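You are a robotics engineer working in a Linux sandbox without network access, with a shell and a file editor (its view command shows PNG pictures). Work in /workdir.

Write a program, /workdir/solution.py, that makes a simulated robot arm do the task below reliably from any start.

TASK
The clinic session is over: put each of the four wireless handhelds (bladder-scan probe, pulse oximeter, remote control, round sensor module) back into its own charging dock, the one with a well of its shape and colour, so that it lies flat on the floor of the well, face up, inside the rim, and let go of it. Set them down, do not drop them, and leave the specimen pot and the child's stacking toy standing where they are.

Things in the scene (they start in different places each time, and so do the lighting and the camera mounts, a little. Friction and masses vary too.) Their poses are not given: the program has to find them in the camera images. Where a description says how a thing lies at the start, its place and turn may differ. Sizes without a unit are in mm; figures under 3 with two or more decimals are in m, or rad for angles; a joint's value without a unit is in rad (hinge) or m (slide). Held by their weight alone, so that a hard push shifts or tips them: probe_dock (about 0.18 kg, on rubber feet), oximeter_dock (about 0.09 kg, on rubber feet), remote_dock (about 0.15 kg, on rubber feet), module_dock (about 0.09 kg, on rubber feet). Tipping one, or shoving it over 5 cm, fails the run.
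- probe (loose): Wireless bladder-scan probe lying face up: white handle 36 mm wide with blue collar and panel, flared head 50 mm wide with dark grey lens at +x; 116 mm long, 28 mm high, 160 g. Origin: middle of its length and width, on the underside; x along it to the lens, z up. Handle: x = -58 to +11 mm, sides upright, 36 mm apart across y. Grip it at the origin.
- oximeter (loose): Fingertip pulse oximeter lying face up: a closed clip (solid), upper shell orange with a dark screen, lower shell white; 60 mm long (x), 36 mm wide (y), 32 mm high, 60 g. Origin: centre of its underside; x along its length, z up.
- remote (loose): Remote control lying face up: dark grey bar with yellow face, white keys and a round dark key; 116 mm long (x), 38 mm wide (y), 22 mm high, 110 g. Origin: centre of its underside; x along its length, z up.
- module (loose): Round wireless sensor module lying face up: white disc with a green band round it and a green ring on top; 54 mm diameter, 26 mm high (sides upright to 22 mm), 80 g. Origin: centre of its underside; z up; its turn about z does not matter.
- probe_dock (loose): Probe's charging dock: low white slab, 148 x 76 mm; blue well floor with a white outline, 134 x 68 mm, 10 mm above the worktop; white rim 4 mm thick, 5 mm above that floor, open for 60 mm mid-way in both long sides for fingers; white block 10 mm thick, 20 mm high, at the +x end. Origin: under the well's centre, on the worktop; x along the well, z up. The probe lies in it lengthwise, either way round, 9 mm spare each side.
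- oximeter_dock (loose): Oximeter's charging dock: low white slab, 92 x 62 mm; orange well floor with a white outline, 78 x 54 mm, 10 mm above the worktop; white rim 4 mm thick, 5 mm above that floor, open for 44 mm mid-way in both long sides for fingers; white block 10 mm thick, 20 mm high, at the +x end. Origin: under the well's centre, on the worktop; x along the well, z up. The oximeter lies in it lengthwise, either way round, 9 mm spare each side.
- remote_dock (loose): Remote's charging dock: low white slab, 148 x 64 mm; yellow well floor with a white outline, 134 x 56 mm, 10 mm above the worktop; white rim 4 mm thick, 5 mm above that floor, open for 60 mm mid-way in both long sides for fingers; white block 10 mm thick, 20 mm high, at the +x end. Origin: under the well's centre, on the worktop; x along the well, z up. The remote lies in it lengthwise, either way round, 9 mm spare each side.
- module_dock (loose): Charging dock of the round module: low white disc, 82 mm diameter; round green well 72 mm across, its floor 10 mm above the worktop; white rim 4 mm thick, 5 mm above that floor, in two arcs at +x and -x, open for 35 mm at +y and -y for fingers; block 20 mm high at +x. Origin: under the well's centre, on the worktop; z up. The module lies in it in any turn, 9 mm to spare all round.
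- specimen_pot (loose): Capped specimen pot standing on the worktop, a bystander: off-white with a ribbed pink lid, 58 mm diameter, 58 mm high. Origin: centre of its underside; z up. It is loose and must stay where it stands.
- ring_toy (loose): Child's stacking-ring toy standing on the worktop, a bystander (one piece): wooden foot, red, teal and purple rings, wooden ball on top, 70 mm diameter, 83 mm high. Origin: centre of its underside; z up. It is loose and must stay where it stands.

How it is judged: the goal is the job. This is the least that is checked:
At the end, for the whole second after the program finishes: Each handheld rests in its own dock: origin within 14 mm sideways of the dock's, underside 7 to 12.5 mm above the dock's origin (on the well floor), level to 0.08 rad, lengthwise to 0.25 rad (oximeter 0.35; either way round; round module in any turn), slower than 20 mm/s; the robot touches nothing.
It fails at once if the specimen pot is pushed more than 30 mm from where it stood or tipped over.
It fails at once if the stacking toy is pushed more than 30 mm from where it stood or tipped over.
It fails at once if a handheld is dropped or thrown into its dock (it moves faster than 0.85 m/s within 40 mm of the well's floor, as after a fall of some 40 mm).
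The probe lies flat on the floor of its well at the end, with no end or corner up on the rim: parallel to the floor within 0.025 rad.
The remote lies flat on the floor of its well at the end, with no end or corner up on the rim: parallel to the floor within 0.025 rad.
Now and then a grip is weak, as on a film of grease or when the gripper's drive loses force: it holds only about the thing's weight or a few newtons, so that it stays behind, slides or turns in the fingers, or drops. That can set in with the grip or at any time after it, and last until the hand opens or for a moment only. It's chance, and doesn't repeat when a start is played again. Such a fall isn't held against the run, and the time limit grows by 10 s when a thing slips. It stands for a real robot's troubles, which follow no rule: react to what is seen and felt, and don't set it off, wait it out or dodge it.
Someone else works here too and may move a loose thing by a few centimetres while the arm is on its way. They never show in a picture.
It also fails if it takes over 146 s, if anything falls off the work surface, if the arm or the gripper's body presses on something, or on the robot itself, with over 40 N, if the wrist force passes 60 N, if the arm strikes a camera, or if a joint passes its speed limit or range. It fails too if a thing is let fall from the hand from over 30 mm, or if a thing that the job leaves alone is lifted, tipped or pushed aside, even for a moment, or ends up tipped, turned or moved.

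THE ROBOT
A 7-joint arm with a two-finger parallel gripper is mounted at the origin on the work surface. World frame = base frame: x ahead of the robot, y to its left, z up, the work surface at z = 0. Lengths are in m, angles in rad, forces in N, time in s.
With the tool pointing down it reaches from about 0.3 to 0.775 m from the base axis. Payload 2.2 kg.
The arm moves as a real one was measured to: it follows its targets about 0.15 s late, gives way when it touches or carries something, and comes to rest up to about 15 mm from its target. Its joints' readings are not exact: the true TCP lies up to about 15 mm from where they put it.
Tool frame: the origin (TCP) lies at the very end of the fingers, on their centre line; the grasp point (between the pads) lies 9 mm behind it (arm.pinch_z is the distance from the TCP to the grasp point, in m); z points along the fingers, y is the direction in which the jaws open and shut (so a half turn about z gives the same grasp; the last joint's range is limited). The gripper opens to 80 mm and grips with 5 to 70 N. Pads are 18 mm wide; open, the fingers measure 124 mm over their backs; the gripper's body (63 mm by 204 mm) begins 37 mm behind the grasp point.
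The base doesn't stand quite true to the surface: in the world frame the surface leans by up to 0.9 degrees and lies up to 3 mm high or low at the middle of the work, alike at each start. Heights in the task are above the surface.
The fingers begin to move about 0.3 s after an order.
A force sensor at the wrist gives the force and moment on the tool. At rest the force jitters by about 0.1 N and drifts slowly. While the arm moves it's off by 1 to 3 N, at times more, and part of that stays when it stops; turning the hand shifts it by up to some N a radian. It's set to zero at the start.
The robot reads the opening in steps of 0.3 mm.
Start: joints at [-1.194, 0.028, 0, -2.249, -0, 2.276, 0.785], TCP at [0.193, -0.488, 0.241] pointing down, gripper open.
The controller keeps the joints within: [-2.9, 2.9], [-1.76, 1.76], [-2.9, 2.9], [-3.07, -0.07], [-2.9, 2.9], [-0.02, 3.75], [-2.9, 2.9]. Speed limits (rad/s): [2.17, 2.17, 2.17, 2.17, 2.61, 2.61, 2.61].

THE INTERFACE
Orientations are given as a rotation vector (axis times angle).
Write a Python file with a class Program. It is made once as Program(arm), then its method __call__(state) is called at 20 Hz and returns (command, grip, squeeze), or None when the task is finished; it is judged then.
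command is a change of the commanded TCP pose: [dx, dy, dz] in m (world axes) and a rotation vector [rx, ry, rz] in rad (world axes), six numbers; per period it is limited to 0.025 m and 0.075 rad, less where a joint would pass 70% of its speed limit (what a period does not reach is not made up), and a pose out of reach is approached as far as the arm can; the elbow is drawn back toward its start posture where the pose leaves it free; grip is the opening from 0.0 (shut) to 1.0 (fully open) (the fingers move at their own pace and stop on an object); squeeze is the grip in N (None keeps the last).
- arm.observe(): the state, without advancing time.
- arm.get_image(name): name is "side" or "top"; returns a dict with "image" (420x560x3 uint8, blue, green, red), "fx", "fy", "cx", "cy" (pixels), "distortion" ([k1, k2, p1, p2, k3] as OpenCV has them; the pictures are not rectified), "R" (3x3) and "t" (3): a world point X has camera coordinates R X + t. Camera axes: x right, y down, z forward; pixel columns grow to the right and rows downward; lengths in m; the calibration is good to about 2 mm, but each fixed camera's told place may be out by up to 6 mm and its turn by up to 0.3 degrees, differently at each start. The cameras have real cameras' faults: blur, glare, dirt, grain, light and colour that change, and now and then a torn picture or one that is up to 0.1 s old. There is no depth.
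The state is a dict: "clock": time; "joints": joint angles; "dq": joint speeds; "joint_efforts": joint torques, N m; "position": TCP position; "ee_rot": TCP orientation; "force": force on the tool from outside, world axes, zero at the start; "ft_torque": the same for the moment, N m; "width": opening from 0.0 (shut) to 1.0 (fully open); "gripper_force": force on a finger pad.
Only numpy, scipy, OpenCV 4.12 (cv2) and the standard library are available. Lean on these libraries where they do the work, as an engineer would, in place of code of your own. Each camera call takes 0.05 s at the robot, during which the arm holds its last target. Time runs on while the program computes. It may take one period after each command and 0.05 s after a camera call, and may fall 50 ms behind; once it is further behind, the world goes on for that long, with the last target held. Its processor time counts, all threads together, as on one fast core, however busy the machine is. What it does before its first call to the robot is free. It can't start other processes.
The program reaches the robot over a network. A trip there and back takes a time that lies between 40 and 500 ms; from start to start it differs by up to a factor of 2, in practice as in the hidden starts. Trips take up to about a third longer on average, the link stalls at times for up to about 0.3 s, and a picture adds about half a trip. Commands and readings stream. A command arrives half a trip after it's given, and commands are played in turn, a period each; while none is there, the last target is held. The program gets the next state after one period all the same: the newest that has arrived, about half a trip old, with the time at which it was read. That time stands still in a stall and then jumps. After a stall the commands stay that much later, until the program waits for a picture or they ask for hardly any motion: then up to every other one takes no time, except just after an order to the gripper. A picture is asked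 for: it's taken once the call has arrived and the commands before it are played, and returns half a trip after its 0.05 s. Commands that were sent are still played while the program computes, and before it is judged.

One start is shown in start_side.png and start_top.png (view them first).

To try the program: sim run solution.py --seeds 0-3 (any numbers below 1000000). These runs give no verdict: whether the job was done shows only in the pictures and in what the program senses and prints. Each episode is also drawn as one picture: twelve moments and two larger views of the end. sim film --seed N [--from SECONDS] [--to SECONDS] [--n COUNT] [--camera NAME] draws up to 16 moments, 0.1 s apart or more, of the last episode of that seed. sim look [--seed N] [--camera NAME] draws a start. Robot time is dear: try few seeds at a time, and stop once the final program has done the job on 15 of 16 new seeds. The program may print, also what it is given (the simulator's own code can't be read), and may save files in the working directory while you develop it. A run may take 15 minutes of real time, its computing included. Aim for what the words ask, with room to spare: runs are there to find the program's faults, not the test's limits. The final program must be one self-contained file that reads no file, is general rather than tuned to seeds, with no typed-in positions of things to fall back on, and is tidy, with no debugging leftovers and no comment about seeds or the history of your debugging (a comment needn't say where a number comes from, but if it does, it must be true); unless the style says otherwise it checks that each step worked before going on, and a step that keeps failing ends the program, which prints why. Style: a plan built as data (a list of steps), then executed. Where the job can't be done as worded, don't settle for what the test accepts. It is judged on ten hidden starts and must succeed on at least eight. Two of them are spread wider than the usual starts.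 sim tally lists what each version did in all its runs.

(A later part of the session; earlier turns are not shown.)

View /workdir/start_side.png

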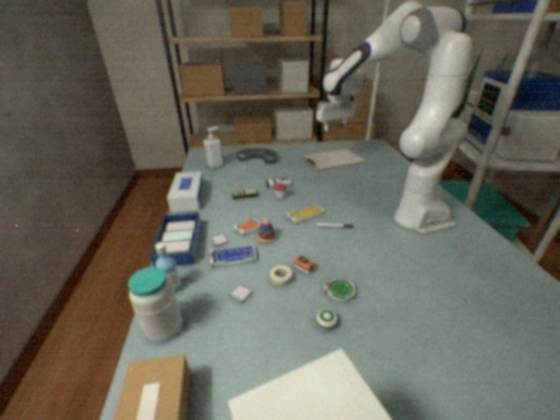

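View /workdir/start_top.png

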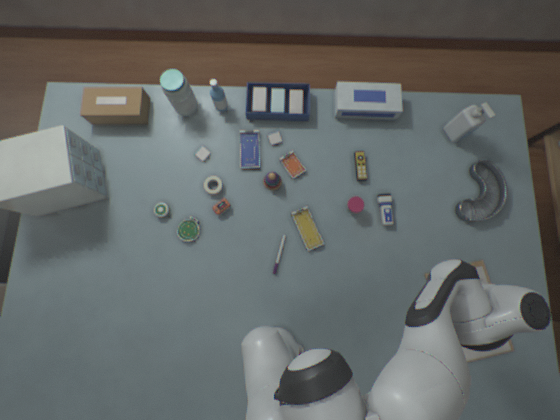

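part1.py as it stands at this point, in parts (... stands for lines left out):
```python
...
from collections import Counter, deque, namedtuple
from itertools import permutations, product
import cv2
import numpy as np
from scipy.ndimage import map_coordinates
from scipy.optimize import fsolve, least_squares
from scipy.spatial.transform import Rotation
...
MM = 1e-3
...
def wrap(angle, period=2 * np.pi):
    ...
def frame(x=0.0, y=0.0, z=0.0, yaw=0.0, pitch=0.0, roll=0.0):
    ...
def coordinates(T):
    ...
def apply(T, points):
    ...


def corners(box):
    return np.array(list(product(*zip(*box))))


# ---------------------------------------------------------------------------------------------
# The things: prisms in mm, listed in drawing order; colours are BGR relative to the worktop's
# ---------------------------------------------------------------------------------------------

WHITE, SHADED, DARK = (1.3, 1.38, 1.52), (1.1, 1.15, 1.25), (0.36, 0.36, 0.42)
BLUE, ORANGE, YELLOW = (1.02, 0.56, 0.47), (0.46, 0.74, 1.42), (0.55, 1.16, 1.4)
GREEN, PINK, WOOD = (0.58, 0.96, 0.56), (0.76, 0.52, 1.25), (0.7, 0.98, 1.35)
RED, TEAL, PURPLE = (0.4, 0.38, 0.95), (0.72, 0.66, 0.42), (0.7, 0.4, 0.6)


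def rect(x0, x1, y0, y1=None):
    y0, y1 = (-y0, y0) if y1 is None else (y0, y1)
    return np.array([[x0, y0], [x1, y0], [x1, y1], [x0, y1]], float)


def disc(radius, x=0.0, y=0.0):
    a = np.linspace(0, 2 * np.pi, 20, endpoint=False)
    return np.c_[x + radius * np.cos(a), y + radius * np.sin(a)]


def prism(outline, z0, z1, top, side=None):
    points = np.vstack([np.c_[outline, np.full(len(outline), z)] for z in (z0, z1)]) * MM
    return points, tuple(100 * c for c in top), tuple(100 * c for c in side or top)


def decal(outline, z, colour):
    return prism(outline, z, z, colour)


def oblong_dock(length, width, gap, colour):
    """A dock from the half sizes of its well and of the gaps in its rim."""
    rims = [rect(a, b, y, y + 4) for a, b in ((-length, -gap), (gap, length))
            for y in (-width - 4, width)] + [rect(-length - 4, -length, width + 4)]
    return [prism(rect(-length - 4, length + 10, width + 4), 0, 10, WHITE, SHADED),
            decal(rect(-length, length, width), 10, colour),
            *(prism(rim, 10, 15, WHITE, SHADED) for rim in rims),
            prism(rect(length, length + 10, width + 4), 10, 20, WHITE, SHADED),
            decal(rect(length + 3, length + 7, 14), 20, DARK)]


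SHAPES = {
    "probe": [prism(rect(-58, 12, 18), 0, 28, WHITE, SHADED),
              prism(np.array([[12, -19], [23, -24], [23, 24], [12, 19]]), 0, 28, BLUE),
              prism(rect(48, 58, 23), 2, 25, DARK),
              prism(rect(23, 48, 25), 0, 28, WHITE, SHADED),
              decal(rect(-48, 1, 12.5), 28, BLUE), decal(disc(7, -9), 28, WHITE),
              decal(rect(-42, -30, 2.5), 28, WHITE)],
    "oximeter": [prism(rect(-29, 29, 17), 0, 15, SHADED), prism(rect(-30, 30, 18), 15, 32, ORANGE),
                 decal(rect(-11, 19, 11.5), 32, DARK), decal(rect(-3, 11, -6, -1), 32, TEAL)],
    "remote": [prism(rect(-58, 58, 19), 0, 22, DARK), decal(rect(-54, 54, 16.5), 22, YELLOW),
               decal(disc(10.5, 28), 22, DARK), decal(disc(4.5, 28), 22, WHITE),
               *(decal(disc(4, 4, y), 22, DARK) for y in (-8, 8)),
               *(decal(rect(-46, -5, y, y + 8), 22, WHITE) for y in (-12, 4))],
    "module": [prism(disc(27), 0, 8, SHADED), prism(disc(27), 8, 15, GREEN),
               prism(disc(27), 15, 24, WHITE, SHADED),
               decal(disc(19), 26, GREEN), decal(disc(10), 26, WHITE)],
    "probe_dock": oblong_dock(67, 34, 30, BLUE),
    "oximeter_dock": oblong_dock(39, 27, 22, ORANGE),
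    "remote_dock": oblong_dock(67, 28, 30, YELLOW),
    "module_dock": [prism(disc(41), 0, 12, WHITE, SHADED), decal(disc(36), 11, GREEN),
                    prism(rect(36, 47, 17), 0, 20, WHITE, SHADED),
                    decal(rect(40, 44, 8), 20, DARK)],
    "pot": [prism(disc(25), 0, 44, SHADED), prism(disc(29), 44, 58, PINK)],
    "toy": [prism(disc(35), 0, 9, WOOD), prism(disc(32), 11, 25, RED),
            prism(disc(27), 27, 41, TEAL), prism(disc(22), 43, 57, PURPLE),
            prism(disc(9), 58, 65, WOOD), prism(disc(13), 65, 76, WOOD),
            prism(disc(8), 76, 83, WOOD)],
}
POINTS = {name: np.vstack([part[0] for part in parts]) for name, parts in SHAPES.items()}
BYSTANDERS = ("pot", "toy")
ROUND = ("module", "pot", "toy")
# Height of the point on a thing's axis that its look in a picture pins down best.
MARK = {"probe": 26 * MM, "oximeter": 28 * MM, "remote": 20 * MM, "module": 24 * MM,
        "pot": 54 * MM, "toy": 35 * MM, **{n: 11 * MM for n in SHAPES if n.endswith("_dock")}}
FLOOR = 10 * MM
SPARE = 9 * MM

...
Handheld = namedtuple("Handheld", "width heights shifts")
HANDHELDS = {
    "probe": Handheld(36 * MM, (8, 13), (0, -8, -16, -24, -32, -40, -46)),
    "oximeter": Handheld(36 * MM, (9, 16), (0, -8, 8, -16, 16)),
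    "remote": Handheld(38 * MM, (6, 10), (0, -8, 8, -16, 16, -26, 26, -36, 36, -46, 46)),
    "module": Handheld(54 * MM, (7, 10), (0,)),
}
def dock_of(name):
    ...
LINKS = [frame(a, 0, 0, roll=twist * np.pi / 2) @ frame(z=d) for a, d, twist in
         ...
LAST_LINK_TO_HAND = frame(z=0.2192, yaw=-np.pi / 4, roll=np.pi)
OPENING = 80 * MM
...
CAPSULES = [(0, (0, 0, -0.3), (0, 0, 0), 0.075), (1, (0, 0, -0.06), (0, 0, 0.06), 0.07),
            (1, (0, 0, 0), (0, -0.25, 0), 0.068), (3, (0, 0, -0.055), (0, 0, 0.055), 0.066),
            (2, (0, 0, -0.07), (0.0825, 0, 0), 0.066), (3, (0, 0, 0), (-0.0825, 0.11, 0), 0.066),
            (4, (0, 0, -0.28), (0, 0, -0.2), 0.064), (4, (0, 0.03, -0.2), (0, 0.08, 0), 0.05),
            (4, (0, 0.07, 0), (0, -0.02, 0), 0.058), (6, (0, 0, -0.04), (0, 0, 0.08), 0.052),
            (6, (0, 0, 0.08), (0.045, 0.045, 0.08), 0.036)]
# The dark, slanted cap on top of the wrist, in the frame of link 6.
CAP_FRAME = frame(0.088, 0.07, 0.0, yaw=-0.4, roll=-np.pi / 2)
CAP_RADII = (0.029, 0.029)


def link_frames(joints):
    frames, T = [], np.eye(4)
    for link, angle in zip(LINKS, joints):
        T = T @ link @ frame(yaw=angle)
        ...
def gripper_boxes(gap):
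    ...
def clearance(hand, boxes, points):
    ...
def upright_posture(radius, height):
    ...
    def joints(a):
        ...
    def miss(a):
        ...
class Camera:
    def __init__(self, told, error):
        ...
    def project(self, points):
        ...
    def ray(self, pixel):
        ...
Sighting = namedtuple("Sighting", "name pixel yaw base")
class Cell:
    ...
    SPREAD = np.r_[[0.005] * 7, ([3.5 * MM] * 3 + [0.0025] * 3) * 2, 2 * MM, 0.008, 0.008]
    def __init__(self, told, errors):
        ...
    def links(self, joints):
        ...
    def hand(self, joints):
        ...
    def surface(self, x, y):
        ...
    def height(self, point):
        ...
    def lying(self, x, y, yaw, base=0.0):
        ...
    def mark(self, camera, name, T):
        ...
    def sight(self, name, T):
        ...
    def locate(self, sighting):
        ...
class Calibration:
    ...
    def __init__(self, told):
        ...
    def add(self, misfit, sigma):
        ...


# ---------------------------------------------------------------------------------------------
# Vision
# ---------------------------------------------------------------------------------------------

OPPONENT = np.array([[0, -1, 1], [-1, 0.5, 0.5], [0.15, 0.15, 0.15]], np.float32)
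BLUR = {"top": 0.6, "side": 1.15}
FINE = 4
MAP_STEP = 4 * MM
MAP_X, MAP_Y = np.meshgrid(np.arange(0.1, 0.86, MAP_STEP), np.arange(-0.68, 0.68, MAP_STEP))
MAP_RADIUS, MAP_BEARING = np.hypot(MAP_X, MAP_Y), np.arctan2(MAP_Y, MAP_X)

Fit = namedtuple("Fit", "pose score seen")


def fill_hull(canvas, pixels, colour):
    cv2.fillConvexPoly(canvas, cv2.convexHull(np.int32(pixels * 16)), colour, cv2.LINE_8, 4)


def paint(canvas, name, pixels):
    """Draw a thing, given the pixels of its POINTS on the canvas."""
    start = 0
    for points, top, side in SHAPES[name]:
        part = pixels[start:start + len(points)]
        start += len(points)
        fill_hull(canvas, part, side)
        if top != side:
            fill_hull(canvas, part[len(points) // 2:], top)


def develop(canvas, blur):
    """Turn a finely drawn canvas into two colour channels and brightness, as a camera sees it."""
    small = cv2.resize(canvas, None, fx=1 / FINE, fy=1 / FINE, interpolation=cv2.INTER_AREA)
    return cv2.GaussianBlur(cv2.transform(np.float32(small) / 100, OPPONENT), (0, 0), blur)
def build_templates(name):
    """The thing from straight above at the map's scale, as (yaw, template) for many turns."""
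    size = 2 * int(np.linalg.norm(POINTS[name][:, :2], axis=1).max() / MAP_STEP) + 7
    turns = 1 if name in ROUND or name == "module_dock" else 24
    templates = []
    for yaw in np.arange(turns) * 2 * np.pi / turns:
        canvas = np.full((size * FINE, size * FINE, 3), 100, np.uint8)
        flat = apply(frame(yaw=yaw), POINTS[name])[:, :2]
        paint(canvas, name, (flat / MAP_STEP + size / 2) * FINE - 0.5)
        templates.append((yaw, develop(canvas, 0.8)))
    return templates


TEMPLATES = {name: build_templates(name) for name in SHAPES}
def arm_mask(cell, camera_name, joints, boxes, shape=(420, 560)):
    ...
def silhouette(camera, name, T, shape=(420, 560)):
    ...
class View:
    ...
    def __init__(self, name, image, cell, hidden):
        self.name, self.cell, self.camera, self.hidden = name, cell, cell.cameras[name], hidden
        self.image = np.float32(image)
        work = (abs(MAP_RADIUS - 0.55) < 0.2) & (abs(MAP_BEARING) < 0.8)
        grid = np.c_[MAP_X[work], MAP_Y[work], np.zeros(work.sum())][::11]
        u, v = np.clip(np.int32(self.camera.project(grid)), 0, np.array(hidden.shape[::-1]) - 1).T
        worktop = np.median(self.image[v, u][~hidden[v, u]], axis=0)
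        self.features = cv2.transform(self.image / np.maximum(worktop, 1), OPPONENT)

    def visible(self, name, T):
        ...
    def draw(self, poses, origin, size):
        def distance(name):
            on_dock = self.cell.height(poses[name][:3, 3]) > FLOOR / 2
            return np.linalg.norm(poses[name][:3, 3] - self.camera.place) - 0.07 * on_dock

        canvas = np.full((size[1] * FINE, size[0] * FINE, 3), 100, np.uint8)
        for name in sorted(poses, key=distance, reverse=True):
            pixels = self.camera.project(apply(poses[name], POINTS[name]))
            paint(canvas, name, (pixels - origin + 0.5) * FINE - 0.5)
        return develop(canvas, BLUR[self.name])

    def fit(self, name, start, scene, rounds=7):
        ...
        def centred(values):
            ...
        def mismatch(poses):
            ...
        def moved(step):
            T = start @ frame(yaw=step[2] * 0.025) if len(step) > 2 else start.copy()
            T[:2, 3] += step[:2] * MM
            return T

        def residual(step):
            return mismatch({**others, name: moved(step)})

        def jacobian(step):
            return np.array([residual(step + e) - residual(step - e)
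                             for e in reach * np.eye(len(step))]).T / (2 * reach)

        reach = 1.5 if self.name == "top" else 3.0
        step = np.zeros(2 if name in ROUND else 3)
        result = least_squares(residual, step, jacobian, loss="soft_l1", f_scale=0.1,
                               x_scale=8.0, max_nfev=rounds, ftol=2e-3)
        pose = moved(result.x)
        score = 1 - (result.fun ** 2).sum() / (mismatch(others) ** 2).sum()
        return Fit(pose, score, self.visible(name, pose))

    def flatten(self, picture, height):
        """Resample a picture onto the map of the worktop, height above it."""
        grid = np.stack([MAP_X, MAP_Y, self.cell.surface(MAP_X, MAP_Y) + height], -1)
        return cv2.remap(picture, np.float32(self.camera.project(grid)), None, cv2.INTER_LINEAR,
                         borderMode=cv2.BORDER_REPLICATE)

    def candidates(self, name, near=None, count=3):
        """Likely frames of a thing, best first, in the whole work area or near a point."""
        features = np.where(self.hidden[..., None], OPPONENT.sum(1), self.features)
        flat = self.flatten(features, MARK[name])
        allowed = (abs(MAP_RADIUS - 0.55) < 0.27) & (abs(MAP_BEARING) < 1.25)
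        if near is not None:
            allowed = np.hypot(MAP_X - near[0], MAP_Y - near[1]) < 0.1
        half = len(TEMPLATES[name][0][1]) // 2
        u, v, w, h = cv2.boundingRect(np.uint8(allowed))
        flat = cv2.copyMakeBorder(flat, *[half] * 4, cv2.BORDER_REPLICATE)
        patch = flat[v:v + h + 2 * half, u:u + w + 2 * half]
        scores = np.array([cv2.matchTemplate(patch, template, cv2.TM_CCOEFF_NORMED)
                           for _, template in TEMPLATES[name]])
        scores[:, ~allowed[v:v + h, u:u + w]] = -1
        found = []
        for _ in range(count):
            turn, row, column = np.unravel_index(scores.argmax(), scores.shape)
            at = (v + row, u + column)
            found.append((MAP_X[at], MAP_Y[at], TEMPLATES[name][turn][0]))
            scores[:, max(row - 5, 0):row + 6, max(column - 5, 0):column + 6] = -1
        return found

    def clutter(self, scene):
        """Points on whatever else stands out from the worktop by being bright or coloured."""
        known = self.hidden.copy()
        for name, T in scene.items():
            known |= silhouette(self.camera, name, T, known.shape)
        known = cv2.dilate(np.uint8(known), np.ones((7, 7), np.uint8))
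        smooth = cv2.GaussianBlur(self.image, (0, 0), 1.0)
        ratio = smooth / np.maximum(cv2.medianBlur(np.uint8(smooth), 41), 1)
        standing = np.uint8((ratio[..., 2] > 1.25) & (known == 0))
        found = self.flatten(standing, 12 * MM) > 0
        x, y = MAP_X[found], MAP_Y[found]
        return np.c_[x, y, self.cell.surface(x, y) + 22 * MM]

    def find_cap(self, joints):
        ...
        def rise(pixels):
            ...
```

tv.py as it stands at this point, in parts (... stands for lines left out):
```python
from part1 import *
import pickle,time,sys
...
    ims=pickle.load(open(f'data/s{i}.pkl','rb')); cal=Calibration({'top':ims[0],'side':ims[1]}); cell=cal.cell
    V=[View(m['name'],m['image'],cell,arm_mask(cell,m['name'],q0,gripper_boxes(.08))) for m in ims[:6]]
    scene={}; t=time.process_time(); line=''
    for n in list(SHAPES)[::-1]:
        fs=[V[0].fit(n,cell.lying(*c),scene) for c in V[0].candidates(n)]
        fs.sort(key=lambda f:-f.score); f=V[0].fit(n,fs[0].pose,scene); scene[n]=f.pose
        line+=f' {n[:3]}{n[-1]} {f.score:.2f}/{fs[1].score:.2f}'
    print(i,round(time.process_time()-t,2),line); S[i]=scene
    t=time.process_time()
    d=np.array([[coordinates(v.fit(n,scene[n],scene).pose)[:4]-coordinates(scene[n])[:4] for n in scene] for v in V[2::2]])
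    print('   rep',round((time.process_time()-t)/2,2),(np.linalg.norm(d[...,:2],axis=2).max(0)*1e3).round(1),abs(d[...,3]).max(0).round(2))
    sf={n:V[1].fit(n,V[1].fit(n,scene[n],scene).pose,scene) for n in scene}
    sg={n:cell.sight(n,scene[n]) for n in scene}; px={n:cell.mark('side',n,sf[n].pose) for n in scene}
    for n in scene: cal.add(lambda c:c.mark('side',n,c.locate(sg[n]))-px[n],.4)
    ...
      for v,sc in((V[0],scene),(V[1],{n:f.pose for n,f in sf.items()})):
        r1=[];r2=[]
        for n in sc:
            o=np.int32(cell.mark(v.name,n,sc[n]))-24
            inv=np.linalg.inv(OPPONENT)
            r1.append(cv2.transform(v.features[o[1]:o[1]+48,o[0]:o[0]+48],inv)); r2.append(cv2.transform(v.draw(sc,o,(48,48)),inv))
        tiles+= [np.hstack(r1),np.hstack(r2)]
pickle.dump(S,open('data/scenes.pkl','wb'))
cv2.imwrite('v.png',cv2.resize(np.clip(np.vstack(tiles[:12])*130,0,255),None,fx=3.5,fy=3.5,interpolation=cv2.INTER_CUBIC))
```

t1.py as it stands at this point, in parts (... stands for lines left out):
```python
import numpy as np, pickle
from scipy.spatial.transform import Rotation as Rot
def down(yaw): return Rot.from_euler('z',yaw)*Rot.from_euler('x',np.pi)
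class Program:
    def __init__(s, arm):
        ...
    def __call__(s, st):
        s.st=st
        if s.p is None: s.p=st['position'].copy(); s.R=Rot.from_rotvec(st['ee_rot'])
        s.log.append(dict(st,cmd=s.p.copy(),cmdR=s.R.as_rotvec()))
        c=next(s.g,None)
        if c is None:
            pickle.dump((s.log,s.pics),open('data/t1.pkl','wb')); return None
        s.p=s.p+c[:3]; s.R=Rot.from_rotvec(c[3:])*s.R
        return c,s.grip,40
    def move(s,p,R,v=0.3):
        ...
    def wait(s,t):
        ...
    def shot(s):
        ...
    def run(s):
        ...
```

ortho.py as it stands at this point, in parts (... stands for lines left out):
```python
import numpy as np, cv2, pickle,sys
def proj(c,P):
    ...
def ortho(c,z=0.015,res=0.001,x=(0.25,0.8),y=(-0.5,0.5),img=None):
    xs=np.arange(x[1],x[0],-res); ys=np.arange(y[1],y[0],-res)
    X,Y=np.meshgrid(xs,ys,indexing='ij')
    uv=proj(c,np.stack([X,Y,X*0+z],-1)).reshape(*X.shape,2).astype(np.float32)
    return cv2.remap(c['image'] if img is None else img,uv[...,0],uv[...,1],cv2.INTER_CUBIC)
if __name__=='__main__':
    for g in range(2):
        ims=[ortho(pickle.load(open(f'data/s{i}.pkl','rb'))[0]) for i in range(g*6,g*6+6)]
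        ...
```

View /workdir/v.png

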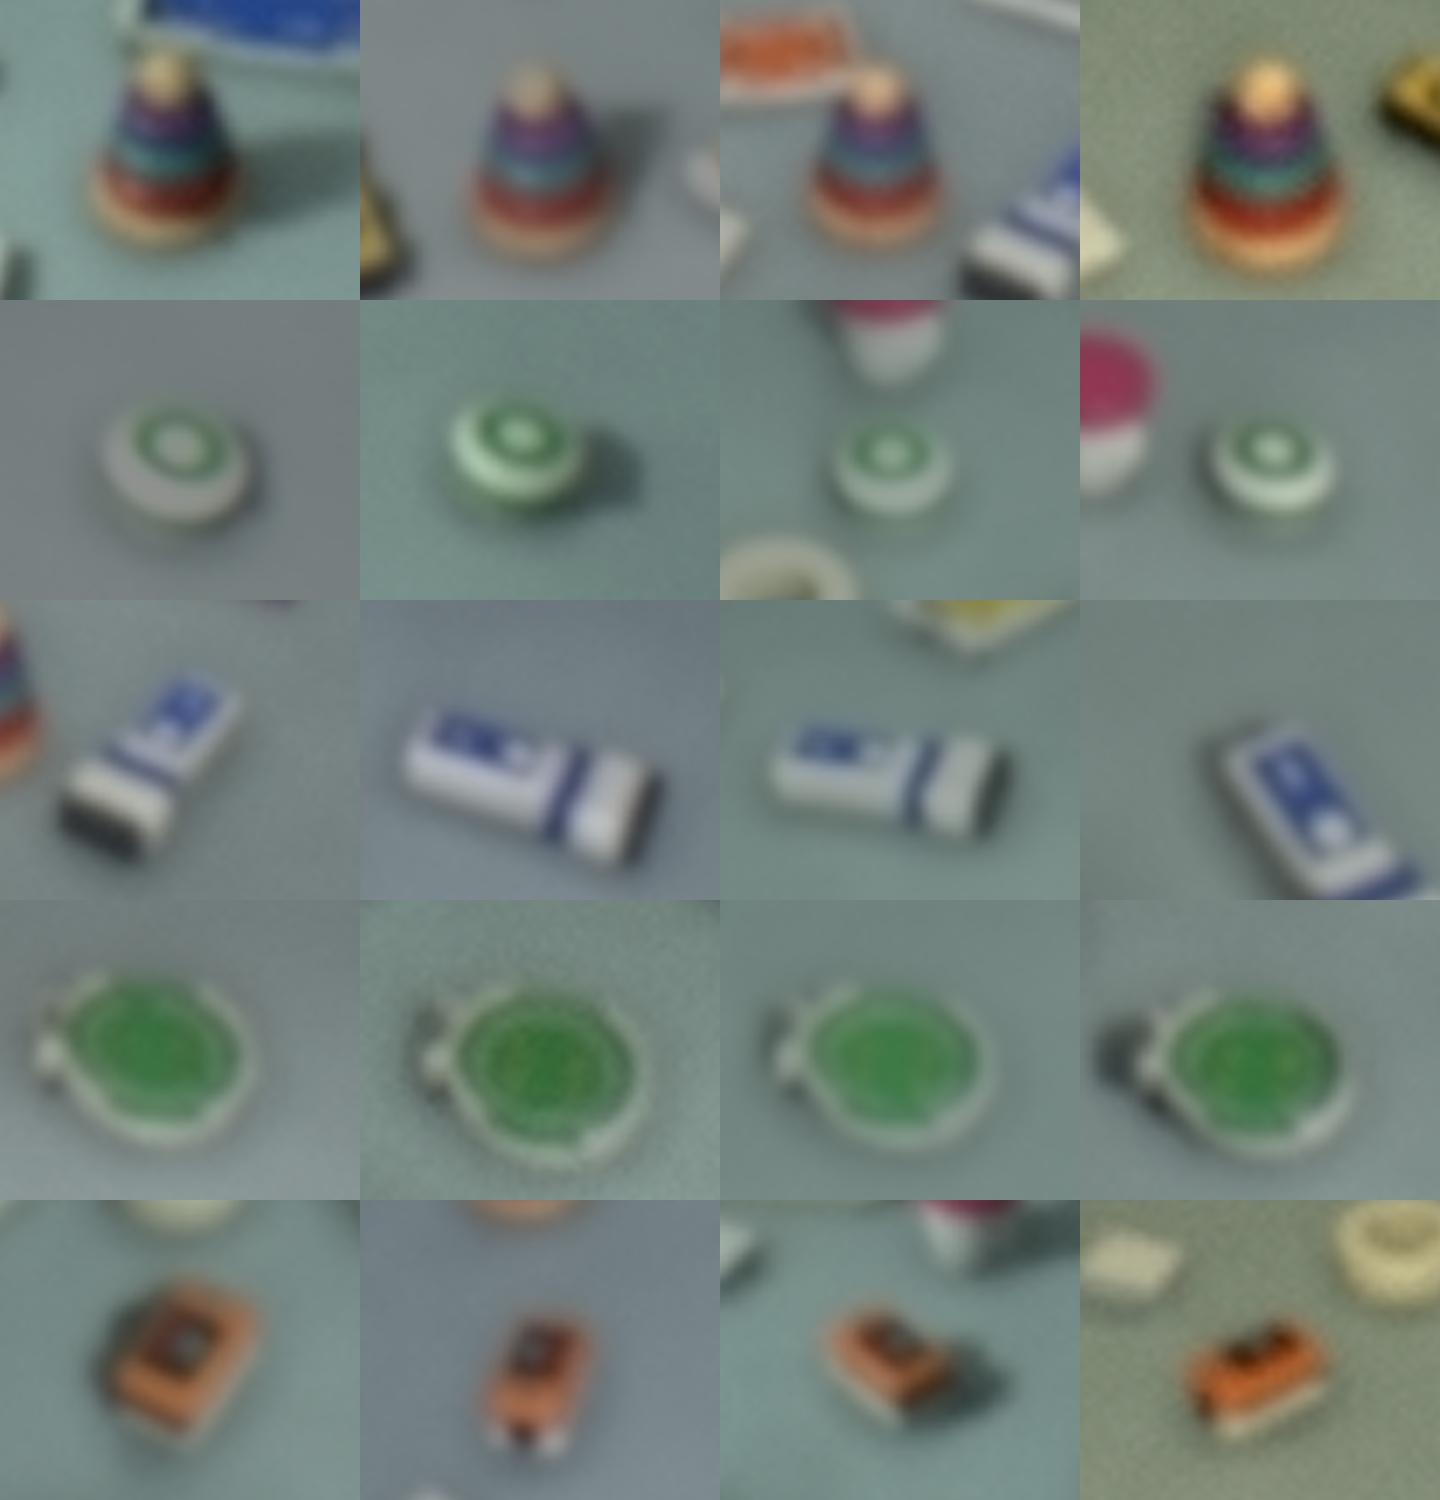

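```bash
cd /workdir; python3 - <<'E'
s=open('part1.py').read()
def rep(a,b):
    global s
    assert s.count(a)==1,a
    s=s.replace(a,b)
rep('WHITE, SHADED, DARK = (1.3, 1.38, 1.52), (1.1, 1.15, 1.25), (0.36, 0.36, 0.42)','WHITE, SHADED = (1.32, 1.37, 1.47), (1.12, 1.16, 1.24)\nGREY, DARK = (0.8, 0.82, 0.85), (0.38, 0.38, 0.42)')
rep('decal(rect(length + 3, length + 7, 14), 20, DARK)','decal(rect(length + 2, length + 8, 15), 20, GREY)')
rep('prism(rect(48, 58, 23), 2, 25, DARK)','prism(rect(48, 58, 23), 0, 25, DARK)')
rep('''prism(disc(27), 0, 8, SHADED), prism(disc(27), 8, 15, GREEN),
               prism(disc(27), 15, 24, WHITE, SHADED),''','''prism(disc(27), 0, 7, GREY), prism(disc(27), 7, 13, GREEN),
               prism(disc(27), 13, 23, WHITE),''')
rep('''prism(rect(36, 47, 17), 0, 20, WHITE, SHADED),
                    decal(rect(40, 44, 8), 20, DARK)],''','''prism(rect(36, 47, 16), 11, 20, WHITE, SHADED),
                    decal(rect(39, 44, 7), 20, GREY)],''')
rep('prism(disc(41), 0, 12, WHITE, SHADED), decal(disc(36), 11, GREEN)','prism(disc(41), 0, 12, WHITE, SHADED), decal(disc(36), 10.5, GREEN)')
rep('''prism(disc(35), 0, 9, WOOD), prism(disc(32), 11, 25, RED),
            prism(disc(27), 27, 41, TEAL), prism(disc(22), 43, 57, PURPLE),
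            prism(disc(9), 58, 65, WOOD), prism(disc(13), 65, 76, WOOD),
            prism(disc(8), 76, 83, WOOD)],''','''prism(disc(35), 0, 10, WOOD), prism(disc(32), 12, 23, RED),
            prism(disc(28), 25, 36, TEAL), prism(disc(24), 38, 48, NAVY),
            prism(disc(19), 50, 60, PURPLE), prism(disc(12), 66, 76, WOOD),
            prism(disc(7), 76, 83, WOOD)],''')
rep('RED, TEAL, PURPLE = (0.4, 0.38, 0.95), (0.72, 0.66, 0.42), (0.7, 0.4, 0.6)','RED, TEAL = (0.38, 0.4, 0.85), (0.72, 0.72, 0.55)\nNAVY, PURPLE = (0.68, 0.46, 0.42), (0.66, 0.44, 0.64)')
rep('''def prism(outline, z0, z1, top, side=None):
    points = np.vstack([np.c_[outline, np.full(len(outline), z)] for z in (z0, z1)]) * MM
    return points, tuple(100 * c for c in top), tuple(100 * c for c in side or top)
''','''Part = namedtuple("Part", "points centre z0 flat top side")


def prism(outline, z0, z1, top, side=None):
    points = np.vstack([np.c_[outline, np.full(len(outline), z)] for z in (z0, z1)]) * MM
    return Part(points, points.mean(0), z0, z0 == z1,
                tuple(100 * c for c in top), tuple(100 * c for c in side or top))
''')
rep('[part[0] for part in parts]','[part.points for part in parts]')
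rep('prisms in mm, listed in drawing order;','prisms in mm;')
rep('''def paint(canvas, name, pixels):
    """Draw a thing, given the pixels of its POINTS on the canvas."""
    start = 0
    for points, top, side in SHAPES[name]:
        part = pixels[start:start + len(points)]
        start += len(points)
        fill_hull(canvas, part, side)
        if top != side:
            fill_hull(canvas, part[len(points) // 2:], top)
''','''def paint(canvas, name, pixels, towards=(0, 0, 1)):
    """Draw a thing from the pixels of its POINTS, low parts before high and far before near."""
    parts = SHAPES[name]
    pieces = np.split(pixels, np.cumsum([len(part.points) for part in parts[:-1]]))
    order = np.lexsort(([-np.inf if p.flat else p.centre @ towards for p in parts],
                        [p.z0 for p in parts]))
    for i in order:
        fill_hull(canvas, pieces[i], parts[i].side)
        if parts[i].top != parts[i].side:
            fill_hull(canvas, pieces[i][len(pieces[i]) // 2:], parts[i].top)
''')
rep('''            pixels = self.camera.project(apply(poses[name], POINTS[name]))
            paint(canvas, name, (pixels - origin + 0.5) * FINE - 0.5)
        return develop(canvas, BLUR[self.name])''','''            T = poses[name]
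            pixels = self.camera.project(apply(T, POINTS[name]))
            towards = (self.camera.place - T[:3, 3]) @ T[:3, :3] * (1, 1, 0)
            paint(canvas, name, (pixels - origin + 0.5) * FINE - 0.5, towards)
        return develop(canvas, BLUR[self.name])''')
rep('BLUR = {"top": 0.6, "side": 1.15}','BLUR = {"top": 0.95, "side": 1.45}')
rep('''cv2.transform(self.image / np.maximum(worktop, 1), OPPONENT)
''','''cv2.transform(self.image / np.maximum(worktop, 1), OPPONENT)
        self.features = cv2.GaussianBlur(self.features, (0, 0), 0.8)
''')
rep('develop(canvas, 0.8)','develop(canvas, 0.95)')
rep('''        def jacobian(step):
            return np.array([residual(step + e) - residual(step - e)
                             for e in reach * np.eye(len(step))]).T / (2 * reach)

        reach = 1.5 if self.name == "top" else 3.0
        step = np.zeros(2 if name in ROUND else 3)
        result = least_squares(residual, step, jacobian, loss="soft_l1", f_scale=0.1,
                               x_scale=8.0, max_nfev=rounds, ftol=2e-3)
        pose = moved(result.x)
        score = 1 - (result.fun ** 2).sum() / (mismatch(others) ** 2).sum()
''','''        # Plain Gauss-Newton with wide differences: a line search stalls on the raster's steps.
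        reach = 2.0 if self.name == "top" else 4.0
        step = np.zeros(2 if name in ROUND else 3)
        left = residual(step)
        for _ in range(rounds):
            slopes = np.array([residual(step + e) - residual(step - e)
                               for e in reach * np.eye(len(step))]) / (2 * reach)
            weighted = slopes / np.hypot(1, left / 0.1)
            change = np.linalg.solve(weighted @ slopes.T + 1e-5 * np.eye(len(step)), -weighted @ left)
            step += np.clip(1.3 * change, -3 * reach, 3 * reach)
            left = residual(step)
            if abs(change).max() < 0.15 * reach:
                break
        pose = moved(step)
        score = 1 - (left ** 2).sum() / (mismatch(others) ** 2).sum()
''')
rep('''turns = 1 if name in ROUND or name == "module_dock" else 24''','''turns = 1 if name in ROUND else 24''')
rep('''        """Likely frames of a thing, best first, in the whole work area or near a point."""''','''        """Likely (x, y, yaw) of a thing in the whole work area, or near a point."""''')
rep('''            scores[:, max(row - 5, 0):row + 6, max(column - 5, 0):column + 6] = -1
''','''            alike = (turn + np.arange(-4, 5)) % len(scores)
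            scores[alike, max(row - 8, 0):row + 9, max(column - 8, 0):column + 9] = -1
''')
rep('near=None, count=3','near=None, count=5')
open('part1.py','w').write(s)
E
sed -i "s/    print(i,round(time.process_time()-t,2),line)/    print(i,round(time.process_time()-t,2),line,[round(float(coordinates(scene[n])[3]),2) for n in scene if 'dock' in n or n=='probe'])/" tv.py; python3 tv.py
```

```text
0 2.19  toyy 0.74/0.16 pott 0.95/0.50 modk 0.74/0.73 remk 0.93/0.92 oxik 0.95/0.94 prok 0.85/0.85 mode 0.57/0.00 reme 0.92/0.65 oxir 0.83/0.72 proe 0.65/0.30 [-0.2, 0.77, 0.23, -0.13, 1.84]
   rep 0.04 [0.1 0.1 0.2 0.1 0.  0.1 0.2 0.2 0.2 0.1] [0. 0. 0. 0. 0. 0. 0. 0. 0. 0.]
   side [0.8  0.93 0.86 0.96 0.96 0.94 0.68 0.93 0.92 0.48] -0.0,0.8 0.2,0.2 0.2,0.4 -0.1,-0.4 -0.1,-0.3 -0.2,-0.2 0.1,0.1 -0.0,-0.3 0.5,0.0 -0.3,-0.3 [ 0.     -0.0083  0.0064] None
1 2.13  toyy 0.73/0.13 pott 0.95/0.52 modk 0.81/0.81 remk 0.94/0.93 oxik 0.95/0.94 prok 0.88/0.88 mode 0.67/0.08 reme 0.87/0.62 oxir 0.76/0.67 proe 0.80/0.28 [-0.54, -0.36, 0.76, -0.38, 0.19]
   rep 0.04 [0.1 0.  0.1 0.  0.1 0.1 0.1 0.1 0.1 0. ] [0.   0.   0.02 0.   0.   0.   0.   0.   0.   0.  ]
   side [0.74 0.89 0.85 0.88 0.9  0.9  0.61 0.88 0.7  0.39] -0.2,1.8 -0.0,0.2 0.4,0.2 -0.9,-0.4 0.1,-0.5 0.0,-0.2 0.1,0.2 0.3,-0.2 0.2,0.1 0.0,0.1 [ 0.0003 -0.0036  0.0021] None
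2 2.1  toyy 0.70/0.11 pott 0.95/0.43 modk 0.69/0.68 remk 0.91/0.93 oxik 0.94/0.93 prok 0.81/0.81 mode 0.48/0.00 reme 0.86/0.62 oxir 0.75/0.66 proe 0.60/0.19 [1.37, -2.83, 0.43, -0.5, 2.56]
   rep 0.04 [0.4 0.3 0.3 0.6 0.5 0.2 0.4 0.3 0.1 0.4] [0.   0.   0.09 0.   0.01 0.01 0.   0.01 0.01 0.01]
   side [0.81 0.95 0.87 0.96 0.96 0.92 0.69 0.92 0.83 0.76] -0.6,1.0 -0.0,0.2 0.0,-0.1 0.3,-0.3 0.2,-0.2 0.2,-0.2 -0.2,-0.1 0.3,-0.0 -0.0,-0.3 -0.2,0.3 [-0.0005  0.0053  0.0037] None
3 2.11  toyy 0.69/0.14 pott 0.97/0.46 modk 0.81/0.79 remk 0.93/0.93 oxik 0.95/0.94 prok 0.82/0.82 mode 0.72/-1.68 reme 0.88/0.62 oxir 0.76/0.68 proe 0.68/0.22 [-0.42, 0.44, -0.3, -0.33, -0.61]
   rep 0.06 [0.2 0.  0.3 0.1 0.1 0.2 0.1 0.1 0.2 0.1] [0.   0.   0.2  0.   0.   0.   0.   0.   0.01 0.01]
   side [0.8  0.92 0.87 0.9  0.96 0.93 0.73 0.91 0.83 0.56] -0.5,1.6 -0.1,0.1 0.2,-0.0 0.7,-0.1 -0.2,0.0 -0.1,0.2 -0.2,0.1 0.4,-0.6 0.1,-0.3 0.0,-0.0 [-0.0002  0.0023 -0.0033] None
4 2.1  toyy 0.76/0.05 pott 0.96/0.47 modk 0.76/0.76 remk 0.94/0.93 oxik 0.94/0.94 prok 0.82/0.83 mode 0.51/0.01 reme 0.89/0.63 oxir 0.82/0.78 proe 0.61/0.25 [0.36, 0.73, -0.59, 0.17, 0.04]
   rep 0.05 [0.  0.1 0.1 0.2 0.2 0.  0.1 0.1 0.1 0. ] [0.   0.   0.03 0.   0.   0.   0.   0.   0.01 0.  ]
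   side [0.75 0.87 0.82 0.96 0.94 0.46 0.65 0.84 0.39 0.58] -0.5,1.0 0.3,0.3 0.1,-0.3 0.3,0.1 -0.2,0.1 0.2,0.1 -0.4,0.1 0.3,-0.3 -0.1,-1.6 0.3,-0.2 [-0.0007  0.0013  0.0059] None
5 2.13  toyy 0.69/0.12 pott 0.96/0.59 modk 0.82/0.82 remk 0.94/0.94 oxik 0.96/0.95 prok 0.85/0.85 mode 0.64/-1.44 reme 0.86/0.62 oxir 0.76/0.69 proe 0.68/0.25 [-0.17, 0.63, -0.71, -0.71, -1.22]
   rep 0.05 [0.  0.1 0.1 0.2 0.1 0.1 0.  0.  0.1 0.4] [0.   0.   0.02 0.   0.   0.   0.   0.   0.05 0.01]
   side [0.74 0.91 0.56 0.96 0.95 0.92 0.72 0.87 0.81 0.52] -0.7,1.7 -0.1,0.2 0.1,-0.2 0.2,-0.4 0.4,0.0 0.4,-0.1 -0.2,0.2 0.0,-0.5 -0.1,-0.1 -0.1,0.1 [-0.0002 -0.0045  0.0061] None
6 2.0  toyy 0.76/0.15 pott 0.96/0.43 modk 0.77/0.76 remk 0.93/0.93 oxik 0.94/0.94 prok 0.83/0.83 mode 0.61/-0.28 reme 0.89/0.61 oxir 0.79/0.68 proe 0.65/0.22 [-2.99, 0.6, -0.02, -0.11, -2.03]
   rep 0.04 [0.6 0.1 0.5 0.3 0.4 0.3 0.4 0.2 0.4 0.3] [0.   0.   0.01 0.01 0.01 0.   0.   0.01 0.   0.01]
   side [0.74 0.89 0.83 0.92 0.95 0.94 0.38 0.91 0.88 0.1 ] -0.4,0.6 -0.2,0.7 -0.0,0.1 -0.1,-0.3 -0.3,-0.4 0.1,-0.3 -0.5,-0.2 0.4,-0.1 0.4,-0.1 0.8,0.3 [-0.0003  0.002  -0.005 ] None
7 2.15  toyy 0.77/0.07 pott 0.97/0.53 modk 0.77/0.77 remk 0.94/0.94 oxik 0.95/0.95 prok 0.90/0.90 mode 0.69/0.00 reme 0.86/0.62 oxir 0.79/0.77 proe 0.73/0.25 [-0.27, 0.67, -0.71, 0.78, 2.74]
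   rep 0.04 [0.  0.1 0.  0.1 0.1 0.2 0.2 0.  0.  0.3] [0.   0.   0.08 0.   0.01 0.   0.   0.   0.01 0.  ]
   side [0.81 0.94 0.88 0.97 0.95 0.91 0.73 0.89 0.91 0.79] -0.5,0.6 -0.1,0.2 0.3,0.1 -0.3,-0.1 0.2,-0.5 0.4,-0.2 -0.2,0.3 0.0,-0.4 0.1,-0.1 -0.1,0.1 [-0.0002 -0.0052 -0.0012] None
8 2.16  toyy 0.74/0.11 pott 0.97/0.45 modk 0.86/0.85 remk 0.94/0.95 oxik 0.95/0.95 prok 0.83/0.83 mode 0.68/0.00 reme 0.89/0.62 oxir 0.77/0.68 proe 0.66/-0.00 [-3.04, -0.17, -0.35, 0.24, -1.18]
   rep 0.04 [0.1 0.1 0.2 0.4 0.2 0.1 0.1 0.1 0.3 0.5] [0.   0.   0.03 0.   0.   0.   0.   0.   0.01 0.01]
   side [0.79 0.91 0.91 0.94 0.97 0.92 0.69 0.95 0.79 0.23] -0.4,1.0 -0.1,0.3 0.0,-0.5 0.3,-0.4 0.3,-0.2 -0.1,0.2 0.0,-0.1 0.3,-0.2 0.0,0.1 -0.6,0.2 [ 0.0005 -0.0032  0.0007] None
9 2.12  toyy 0.69/0.11 pott 0.95/0.45 modk 0.81/0.81 remk 0.92/0.94 oxik 0.93/0.91 prok 0.79/0.79 mode 0.55/0.00 reme 0.84/0.59 oxir 0.76/0.69 proe 0.67/0.19 [-0.24, -3.05, 0.78, 0.38, 2.75]
   rep 0.06 [0.3 0.4 0.4 0.6 0.5 0.8 0.9 0.8 0.5 0.7] [0.   0.   0.   0.   0.01 0.01 0.   0.01 0.02 0.03]
   side [0.73 0.92 0.47 0.94 0.96 0.93 0.7  0.86 0.86 0.29] -0.7,1.1 0.1,-0.1 -0.1,-0.7 0.1,0.2 -0.1,-0.6 -0.2,-0.3 0.4,-0.2 0.0,-0.1 0.4,0.3 0.1,0.3 [-0.0006 -0.0013  0.0046] None
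10 2.16  toyy 0.76/0.15 pott 0.97/0.53 modk 0.69/0.69 remk 0.93/0.94 oxik 0.95/0.94 prok 0.88/0.89 mode 0.59/0.00 reme 0.89/0.61 oxir 0.81/0.71 proe 0.72/0.23 [-0.3, -2.97, 0.74, 0.64, 0.5]
   rep 0.05 [0.1 0.1 0.2 0.1 0.2 0.3 0.3 0.1 0.3 0.3] [0.   0.   0.08 0.   0.01 0.   0.   0.   0.01 0.  ]
   side [0.66 0.91 0.84 0.87 0.97 0.94 0.72 0.9  0.93 0.7 ] 0.1,0.8 -0.0,0.0 0.0,0.2 -0.4,-0.2 0.2,-0.5 -0.1,-0.2 -0.3,-0.1 -0.1,-0.2 0.3,0.1 0.5,0.1 [-0.0007 -0.0053  0.003 ] None
11 2.05  toyy 0.68/0.10 pott 0.97/0.48 modk 0.78/0.79 remk 0.94/0.93 oxik 0.95/0.95 prok 0.92/0.92 mode 0.68/0.08 reme 0.88/0.64 oxir 0.85/0.73 proe 0.73/0.30 [2.23, 0.48, 0.03, 0.09, 0.81]
   rep 0.05 [0.4 0.3 1.  2.5 0.9 0.2 0.1 0.1 0.3 0.7] [0.   0.   0.17 0.01 0.01 0.   0.   0.   0.   0.02]
   side [0.68 0.89 0.88 0.95 0.9  0.95 0.76 0.95 0.91 0.76] -0.2,1.3 -0.0,0.5 -0.2,0.3 0.3,-0.2 -0.2,-0.3 0.0,-0.0 -0.0,-0.1 0.0,-0.3 -0.1,0.2 0.6,-0.3 [-0.0001 -0.0057  0.0026] None
[ WARN:0@29.484] global loadsave.cpp:1063 imwrite_ Unsupported depth image for selected encoder is fallbacked to CV_8U.
```

```bash
cd /workdir; python3 - <<'E'
s=open('part1.py').read()
a=s.index('    "toy": ['); b=s.index('}\nPOINTS')
s=s[:a]+'''    "toy": [prism(disc(35), 0, 12, WOOD), prism(disc(32), 14, 26, RED),
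            prism(disc(28), 28, 39, TEAL), prism(disc(24), 41, 51, NAVY),
            prism(disc(19), 53, 62, PURPLE), prism(disc(12), 67, 77, WOOD),
            prism(disc(7), 77, 83, WOOD)],
'''+s[b:]
s=s.replace('CAP_RADII = (0.029, 0.029)','CAP_RADII = (0.032, 0.032)')
open('part1.py','w').write(s)
E
cat > tc.py <<'E'
import part1 as P
from part1 import *
import pickle
from scipy.spatial import cKDTree
log,pics=pickle.load(open('data/t1.pkl','rb'))
q0=log[0]['joints']
D=[(m,m['st']['joints']) for m in pics[::2]]+[(pickle.load(open(f'data/s{i}.pkl','rb'))[0],q0) for i in range(1,12)]
V=[(View('top',m['image'],Calibration({'top':m,'side':m}).cell,np.zeros((420,560),bool)),q) for m,q in D]
p=np.array([-.4,.032,.032])
def capf(p): return frame(.088,.07,0,yaw=p[0],roll=-np.pi/2)
for it in range(4):
    P.CAP_FRAME=capf(p); P.CAP_RADII=p[1:]; E=[]
    for v,q in V:
        r=v.find_cap(q); E.append(v.dbg)
        if it==3: print(None if r is None else (r-v.camera.project((v.cell.links(q)[5]@P.CAP_FRAME)[:3,3])).round(1),v.dbg[1].mean().round(2))
    a=np.linspace(0,2*np.pi,48,endpoint=False)
    def res(p):
        o=[]
        for (v,q),(e,ok,n) in zip(V,E):
            rim=v.camera.project(apply(v.cell.links(q)[5]@capf(p),np.c_[np.c_[np.cos(a),np.sin(a)]*p[1:],0*a]))
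            d=((e-rim)*n).sum(1)[ok]; o.append(d-n[ok]@np.linalg.lstsq(n[ok],d)[0])
        return np.concatenate(o)
    r=least_squares(res,p,loss='soft_l1',f_scale=.3,x_scale=[.1,.001,.001]); p=r.x; print(p,r.fun.std())
S=pickle.load(open('data/scenes.pkl','rb'))
for i in range(12):
    ims=pickle.load(open(f'data/s{i}.pkl','rb')); cell=Calibration({'top':ims[0],'side':ims[1]}).cell
    W=[View(m['name'],m['image'],cell,np.zeros((420,560),bool)) for m in ims[:2]]; l=''
    for n in S[i]:
        if 'dock' not in n: continue
        k=12 if n[0]=='m' else 2; x,y,_,yaw=coordinates(S[i][n])[:4]; ys=wrap(yaw+np.arange(k)*2*np.pi/k)
        sc=np.array([[w.fit(n,cell.lying(x,y,a),S[i],3).score for a in ys] for w in W]); c=np.log(1-sc)
        l+=f' | {n[:3]} top {ys[c[0].argmin()]:.1f} side {ys[c[1].argmin()]:.1f} both {ys[c.sum(0).argmin()]:.1f}'
    print(i,l)
E
python3 tc.py
```

```text
[-0.29136923  0.03440039  0.03263227] 0.5596723357118839
[-0.23528834  0.03423021  0.03306477] 0.23198663642679002
[-0.23248702  0.03415025  0.03302617] 0.234636284615509
[-2.6 -3. ] 1.0
[-1.9 -1.3] 1.0
[-1.1 -1. ] 0.96
[-0.7 -1.3] 1.0
[-0.5 -1.3] 1.0
[-0.1 -1.1] 1.0
[ 0.3 -1.6] 0.98
[-0.7 -1.9] 1.0
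[-0.6 -1.2] 1.0
[-0.4 -1.3] 0.88
[-0.5 -1.3] 1.0
[-6.7  0.5] 1.0
[-2.  -3.2] 0.98
[ 0.8 -1.4] 1.0
[-3.5  1.2] 1.0
[-3.3  0.5] 0.92
[-0.2 -0.5] 1.0
[-1.2 -0.3] 1.0
[-0.1 -0.8] 0.96
[-4.  -3.8] 1.0
[-1.8 -0.9] 1.0
[-0.7  1. ] 1.0
[-0.23313248  0.03417214  0.03302637] 0.23386020986422024
0  | mod top -0.2 side 2.9 both 2.4 | rem top 0.8 side 0.8 both 0.8 | oxi top 0.2 side 0.2 both 0.2 | pro top -0.1 side -0.1 both -0.1
1  | mod top -0.5 side 0.5 both 0.5 | rem top -0.4 side -0.4 both -0.4 | oxi top 0.8 side -2.4 both -2.4 | pro top -0.4 side -0.4 both -0.4
2  | mod top 1.4 side 1.4 both 1.4 | rem top 0.3 side 0.3 both 0.3 | oxi top 0.4 side 0.4 both 0.4 | pro top -0.5 side -0.5 both -0.5
3  | mod top -0.4 side 2.2 both 2.2 | rem top 0.4 side -2.7 both -2.7 | oxi top -0.3 side -0.3 both -0.3 | pro top -0.3 side -0.3 both -0.3
4  | mod top 0.4 side 0.9 both 0.9 | rem top 0.7 side 0.7 both 0.7 | oxi top -0.6 side -0.6 both -0.6 | pro top 0.2 side 0.2 both 0.2
5  | mod top 2.4 side 0.9 both 1.4 | rem top 0.6 side 0.6 both 0.6 | oxi top -0.7 side -0.7 both -0.7 | pro top -0.7 side -0.7 both -0.7
6  | mod top -3.0 side 2.2 both 2.2 | rem top 0.6 side -2.5 both -2.5 | oxi top -0.0 side -0.0 both -0.0 | pro top -0.1 side -0.1 both -0.1
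7  | mod top -0.3 side 2.4 both 2.4 | rem top 0.7 side 0.7 both 0.7 | oxi top -0.7 side -0.7 both -0.7 | pro top 0.8 side 0.8 both 0.8
8  | mod top -3.0 side 2.7 both 2.7 | rem top -0.2 side -0.2 both -0.2 | oxi top -0.3 side -0.3 both -0.3 | pro top 0.2 side 0.2 both 0.2
9  | mod top -0.2 side 0.8 both -0.2 | rem top 0.1 side 0.1 both 0.1 | oxi top 0.8 side 0.8 both 0.8 | pro top 0.4 side 0.4 both 0.4
10  | mod top -0.3 side 2.3 both 2.3 | rem top 0.2 side 0.2 both 0.2 | oxi top 0.7 side 0.7 both 0.7 | pro top 0.6 side 0.6 both 0.6
11  | mod top 2.2 side 0.1 both 0.1 | rem top 0.5 side 0.5 both 0.5 | oxi top 0.0 side -3.1 both 0.0 | pro top 0.1 side 0.1 both 0.1
```

```bash
cd /workdir; python3 - <<'E'
from part1 import *
import pickle
S=pickle.load(open('data/scenes.pkl','rb')); t=[]
for i in range(12):
    ims=pickle.load(open(f'data/s{i}.pkl','rb')); cell=Calibration({'top':ims[0],'side':ims[1]}).cell
    img=np.float32(np.mean([m['image'] for m in ims[::2]],0)); x,y=S[i]['module_dock'][:2,3]
    g=(np.arange(420)-210)/3000; v,u=np.meshgrid(-g,-g)
    c=cv2.remap(img,np.float32(cell.cameras['top'].project(np.stack([x+u,y+v,0*u+.018],-1))),None,cv2.INTER_CUBIC)
    c=np.uint8(np.clip((c*128/np.median(c)-128)*1.8+128,0,255))
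    for r in (41,51): 
        for a in np.arange(0,6.28,.1): cv2.circle(c,(int(210+3*r*np.cos(a)),int(210+3*r*np.sin(a))),0,(0,0,255))
    t.append(c)
cv2.imwrite('v.png',np.vstack([np.hstack(t[i:i+4]) for i in (0,4,8)]))
E
```

View /workdir/v.png

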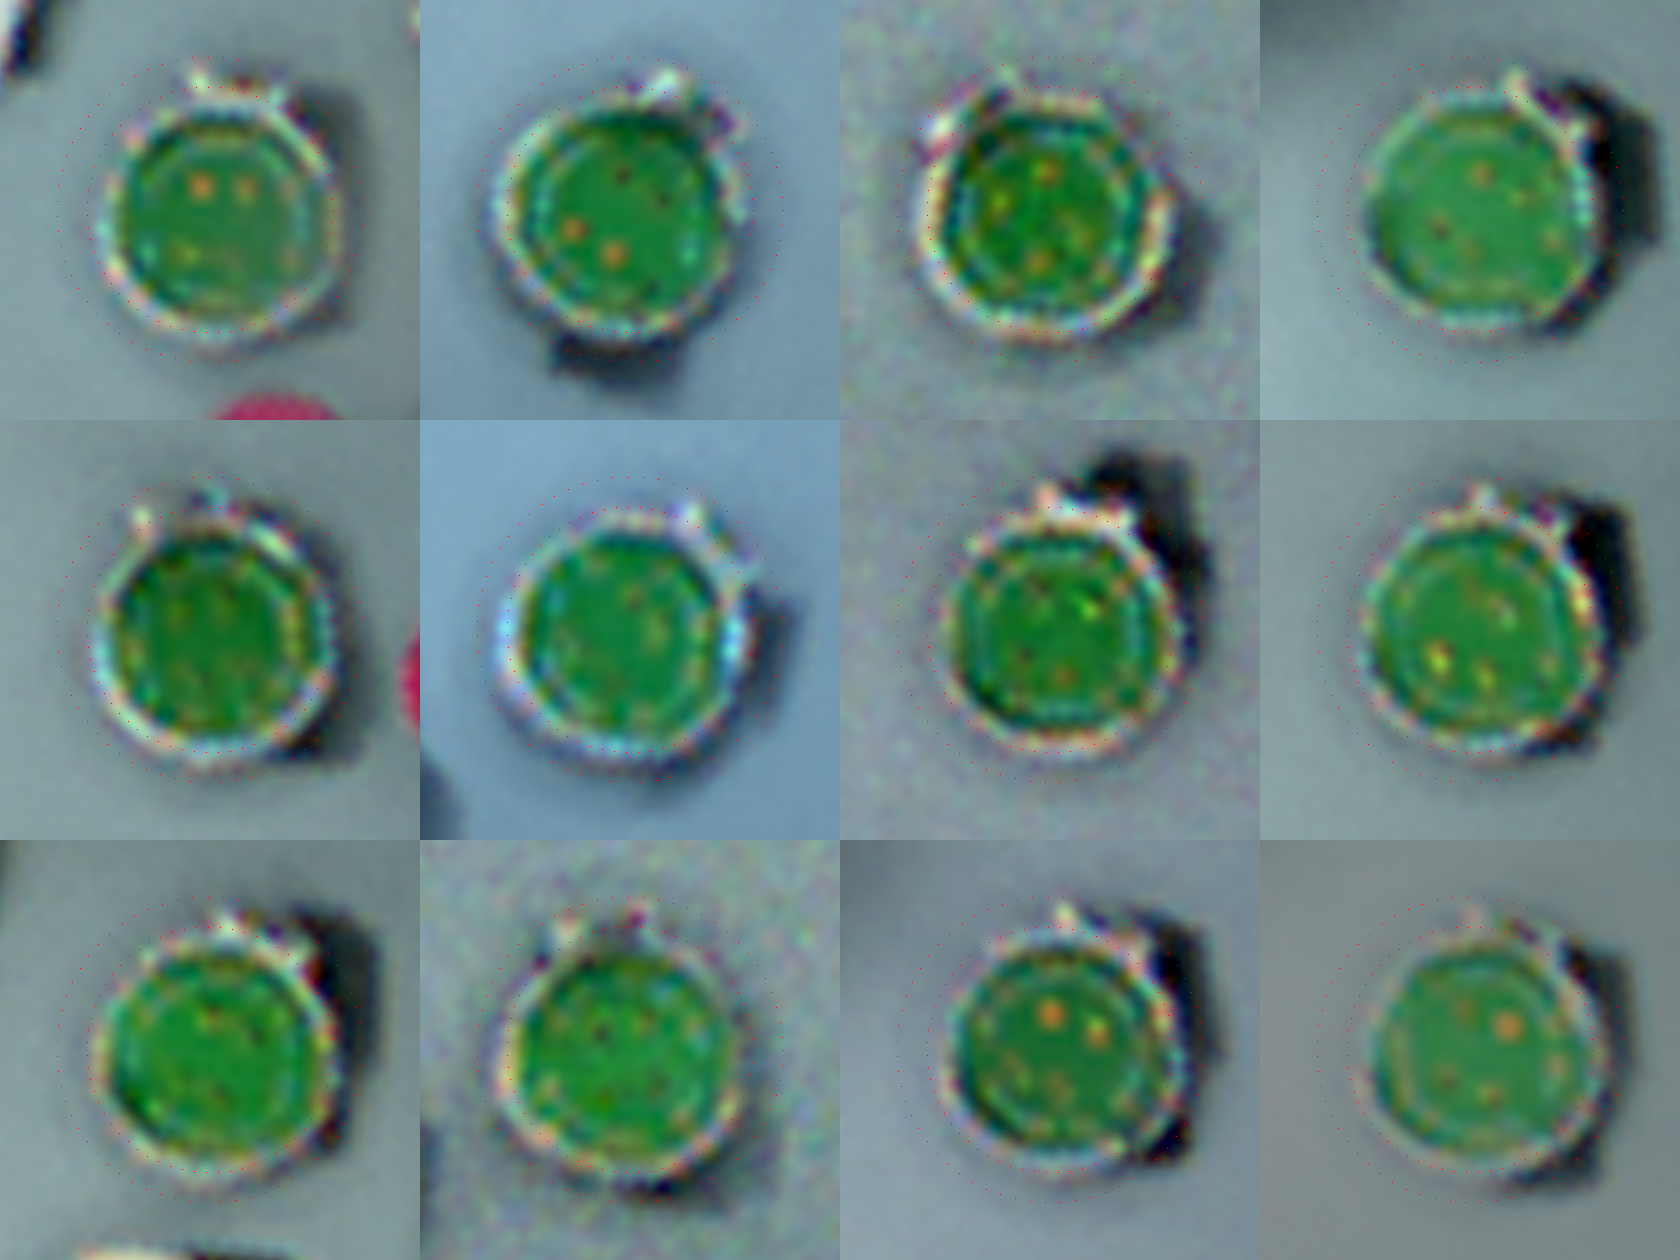

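```bash
cd /workdir; python3 - <<'E'
s=open('part1.py').read()
def rep(a,b):
    global s
    assert s.count(a)==1,a
    s=s.replace(a,b)
rep('CAP_RADII = (0.032, 0.032)','CAP_RADII = (0.0342, 0.033)')
rep('yaw=-0.4,','yaw=-0.233,')
rep('ROUND = ("module", "pot", "toy")','ROUND = ("module", "module_dock", "pot", "toy")')
rep('decal(rect(39, 44, 7), 20, GREY)','decal(rect(39, 46, 9), 20, GREY)')
rep('''    def clutter(self''','''    def turn_to_block(self, dock):
        """Turn the round dock's frame to its block: two bright ends, darker between and beside."""
        yaws = np.linspace(0, 2 * np.pi, 72, endpoint=False)
        a = yaws[:, None] + (-0.58, -0.29, 0, 0.29, 0.58)
        ring = np.stack([44.5 * np.cos(a), 44.5 * np.sin(a), np.full_like(a, 20)], -1) * MM
        pixels = self.camera.project(apply(dock, ring))
        grey = map_coordinates(self.image.mean(2), np.moveaxis(pixels, -1, 0)[::-1], order=1)
        contrast = grey @ (-0.5, 1, -1, 1, -0.5) + 0.5 * (grey[:, [1, 3]].min(1) - np.median(grey))
        return dock @ frame(yaw=yaws[contrast.argmax()])

    def clutter(self''')
open('part1.py','w').write(s)
from part1 import *
import pickle
S=pickle.load(open('data/scenes.pkl','rb'))
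for i in range(12):
    ims=pickle.load(open(f'data/s{i}.pkl','rb')); cell=Calibration({'top':ims[0],'side':ims[1]}).cell
    W=[View(m['name'],m['image'],cell,np.zeros((420,560),bool)) for m in ims[:6:2]]
    print(i,[round(float(coordinates(w.turn_to_block(S[i]['module_dock']))[3]),2) for w in W])
E
```

```text
0 [-0.2, -0.2, -0.2]
1 [0.07, -0.63, 0.07]
2 [1.2, 1.2, 1.2]
3 [-0.68, -0.68, -0.68]
4 [0.19, 0.19, 0.19]
5 [-0.78, -0.78, -0.78]
6 [-0.28, -0.28, -0.28]
7 [-0.44, -0.44, -0.44]
8 [-0.42, -0.42, -0.42]
9 [0.2, 2.12, 0.81]
10 [-0.39, -0.39, -0.39]
11 [-0.39, -0.39, -0.39]
```

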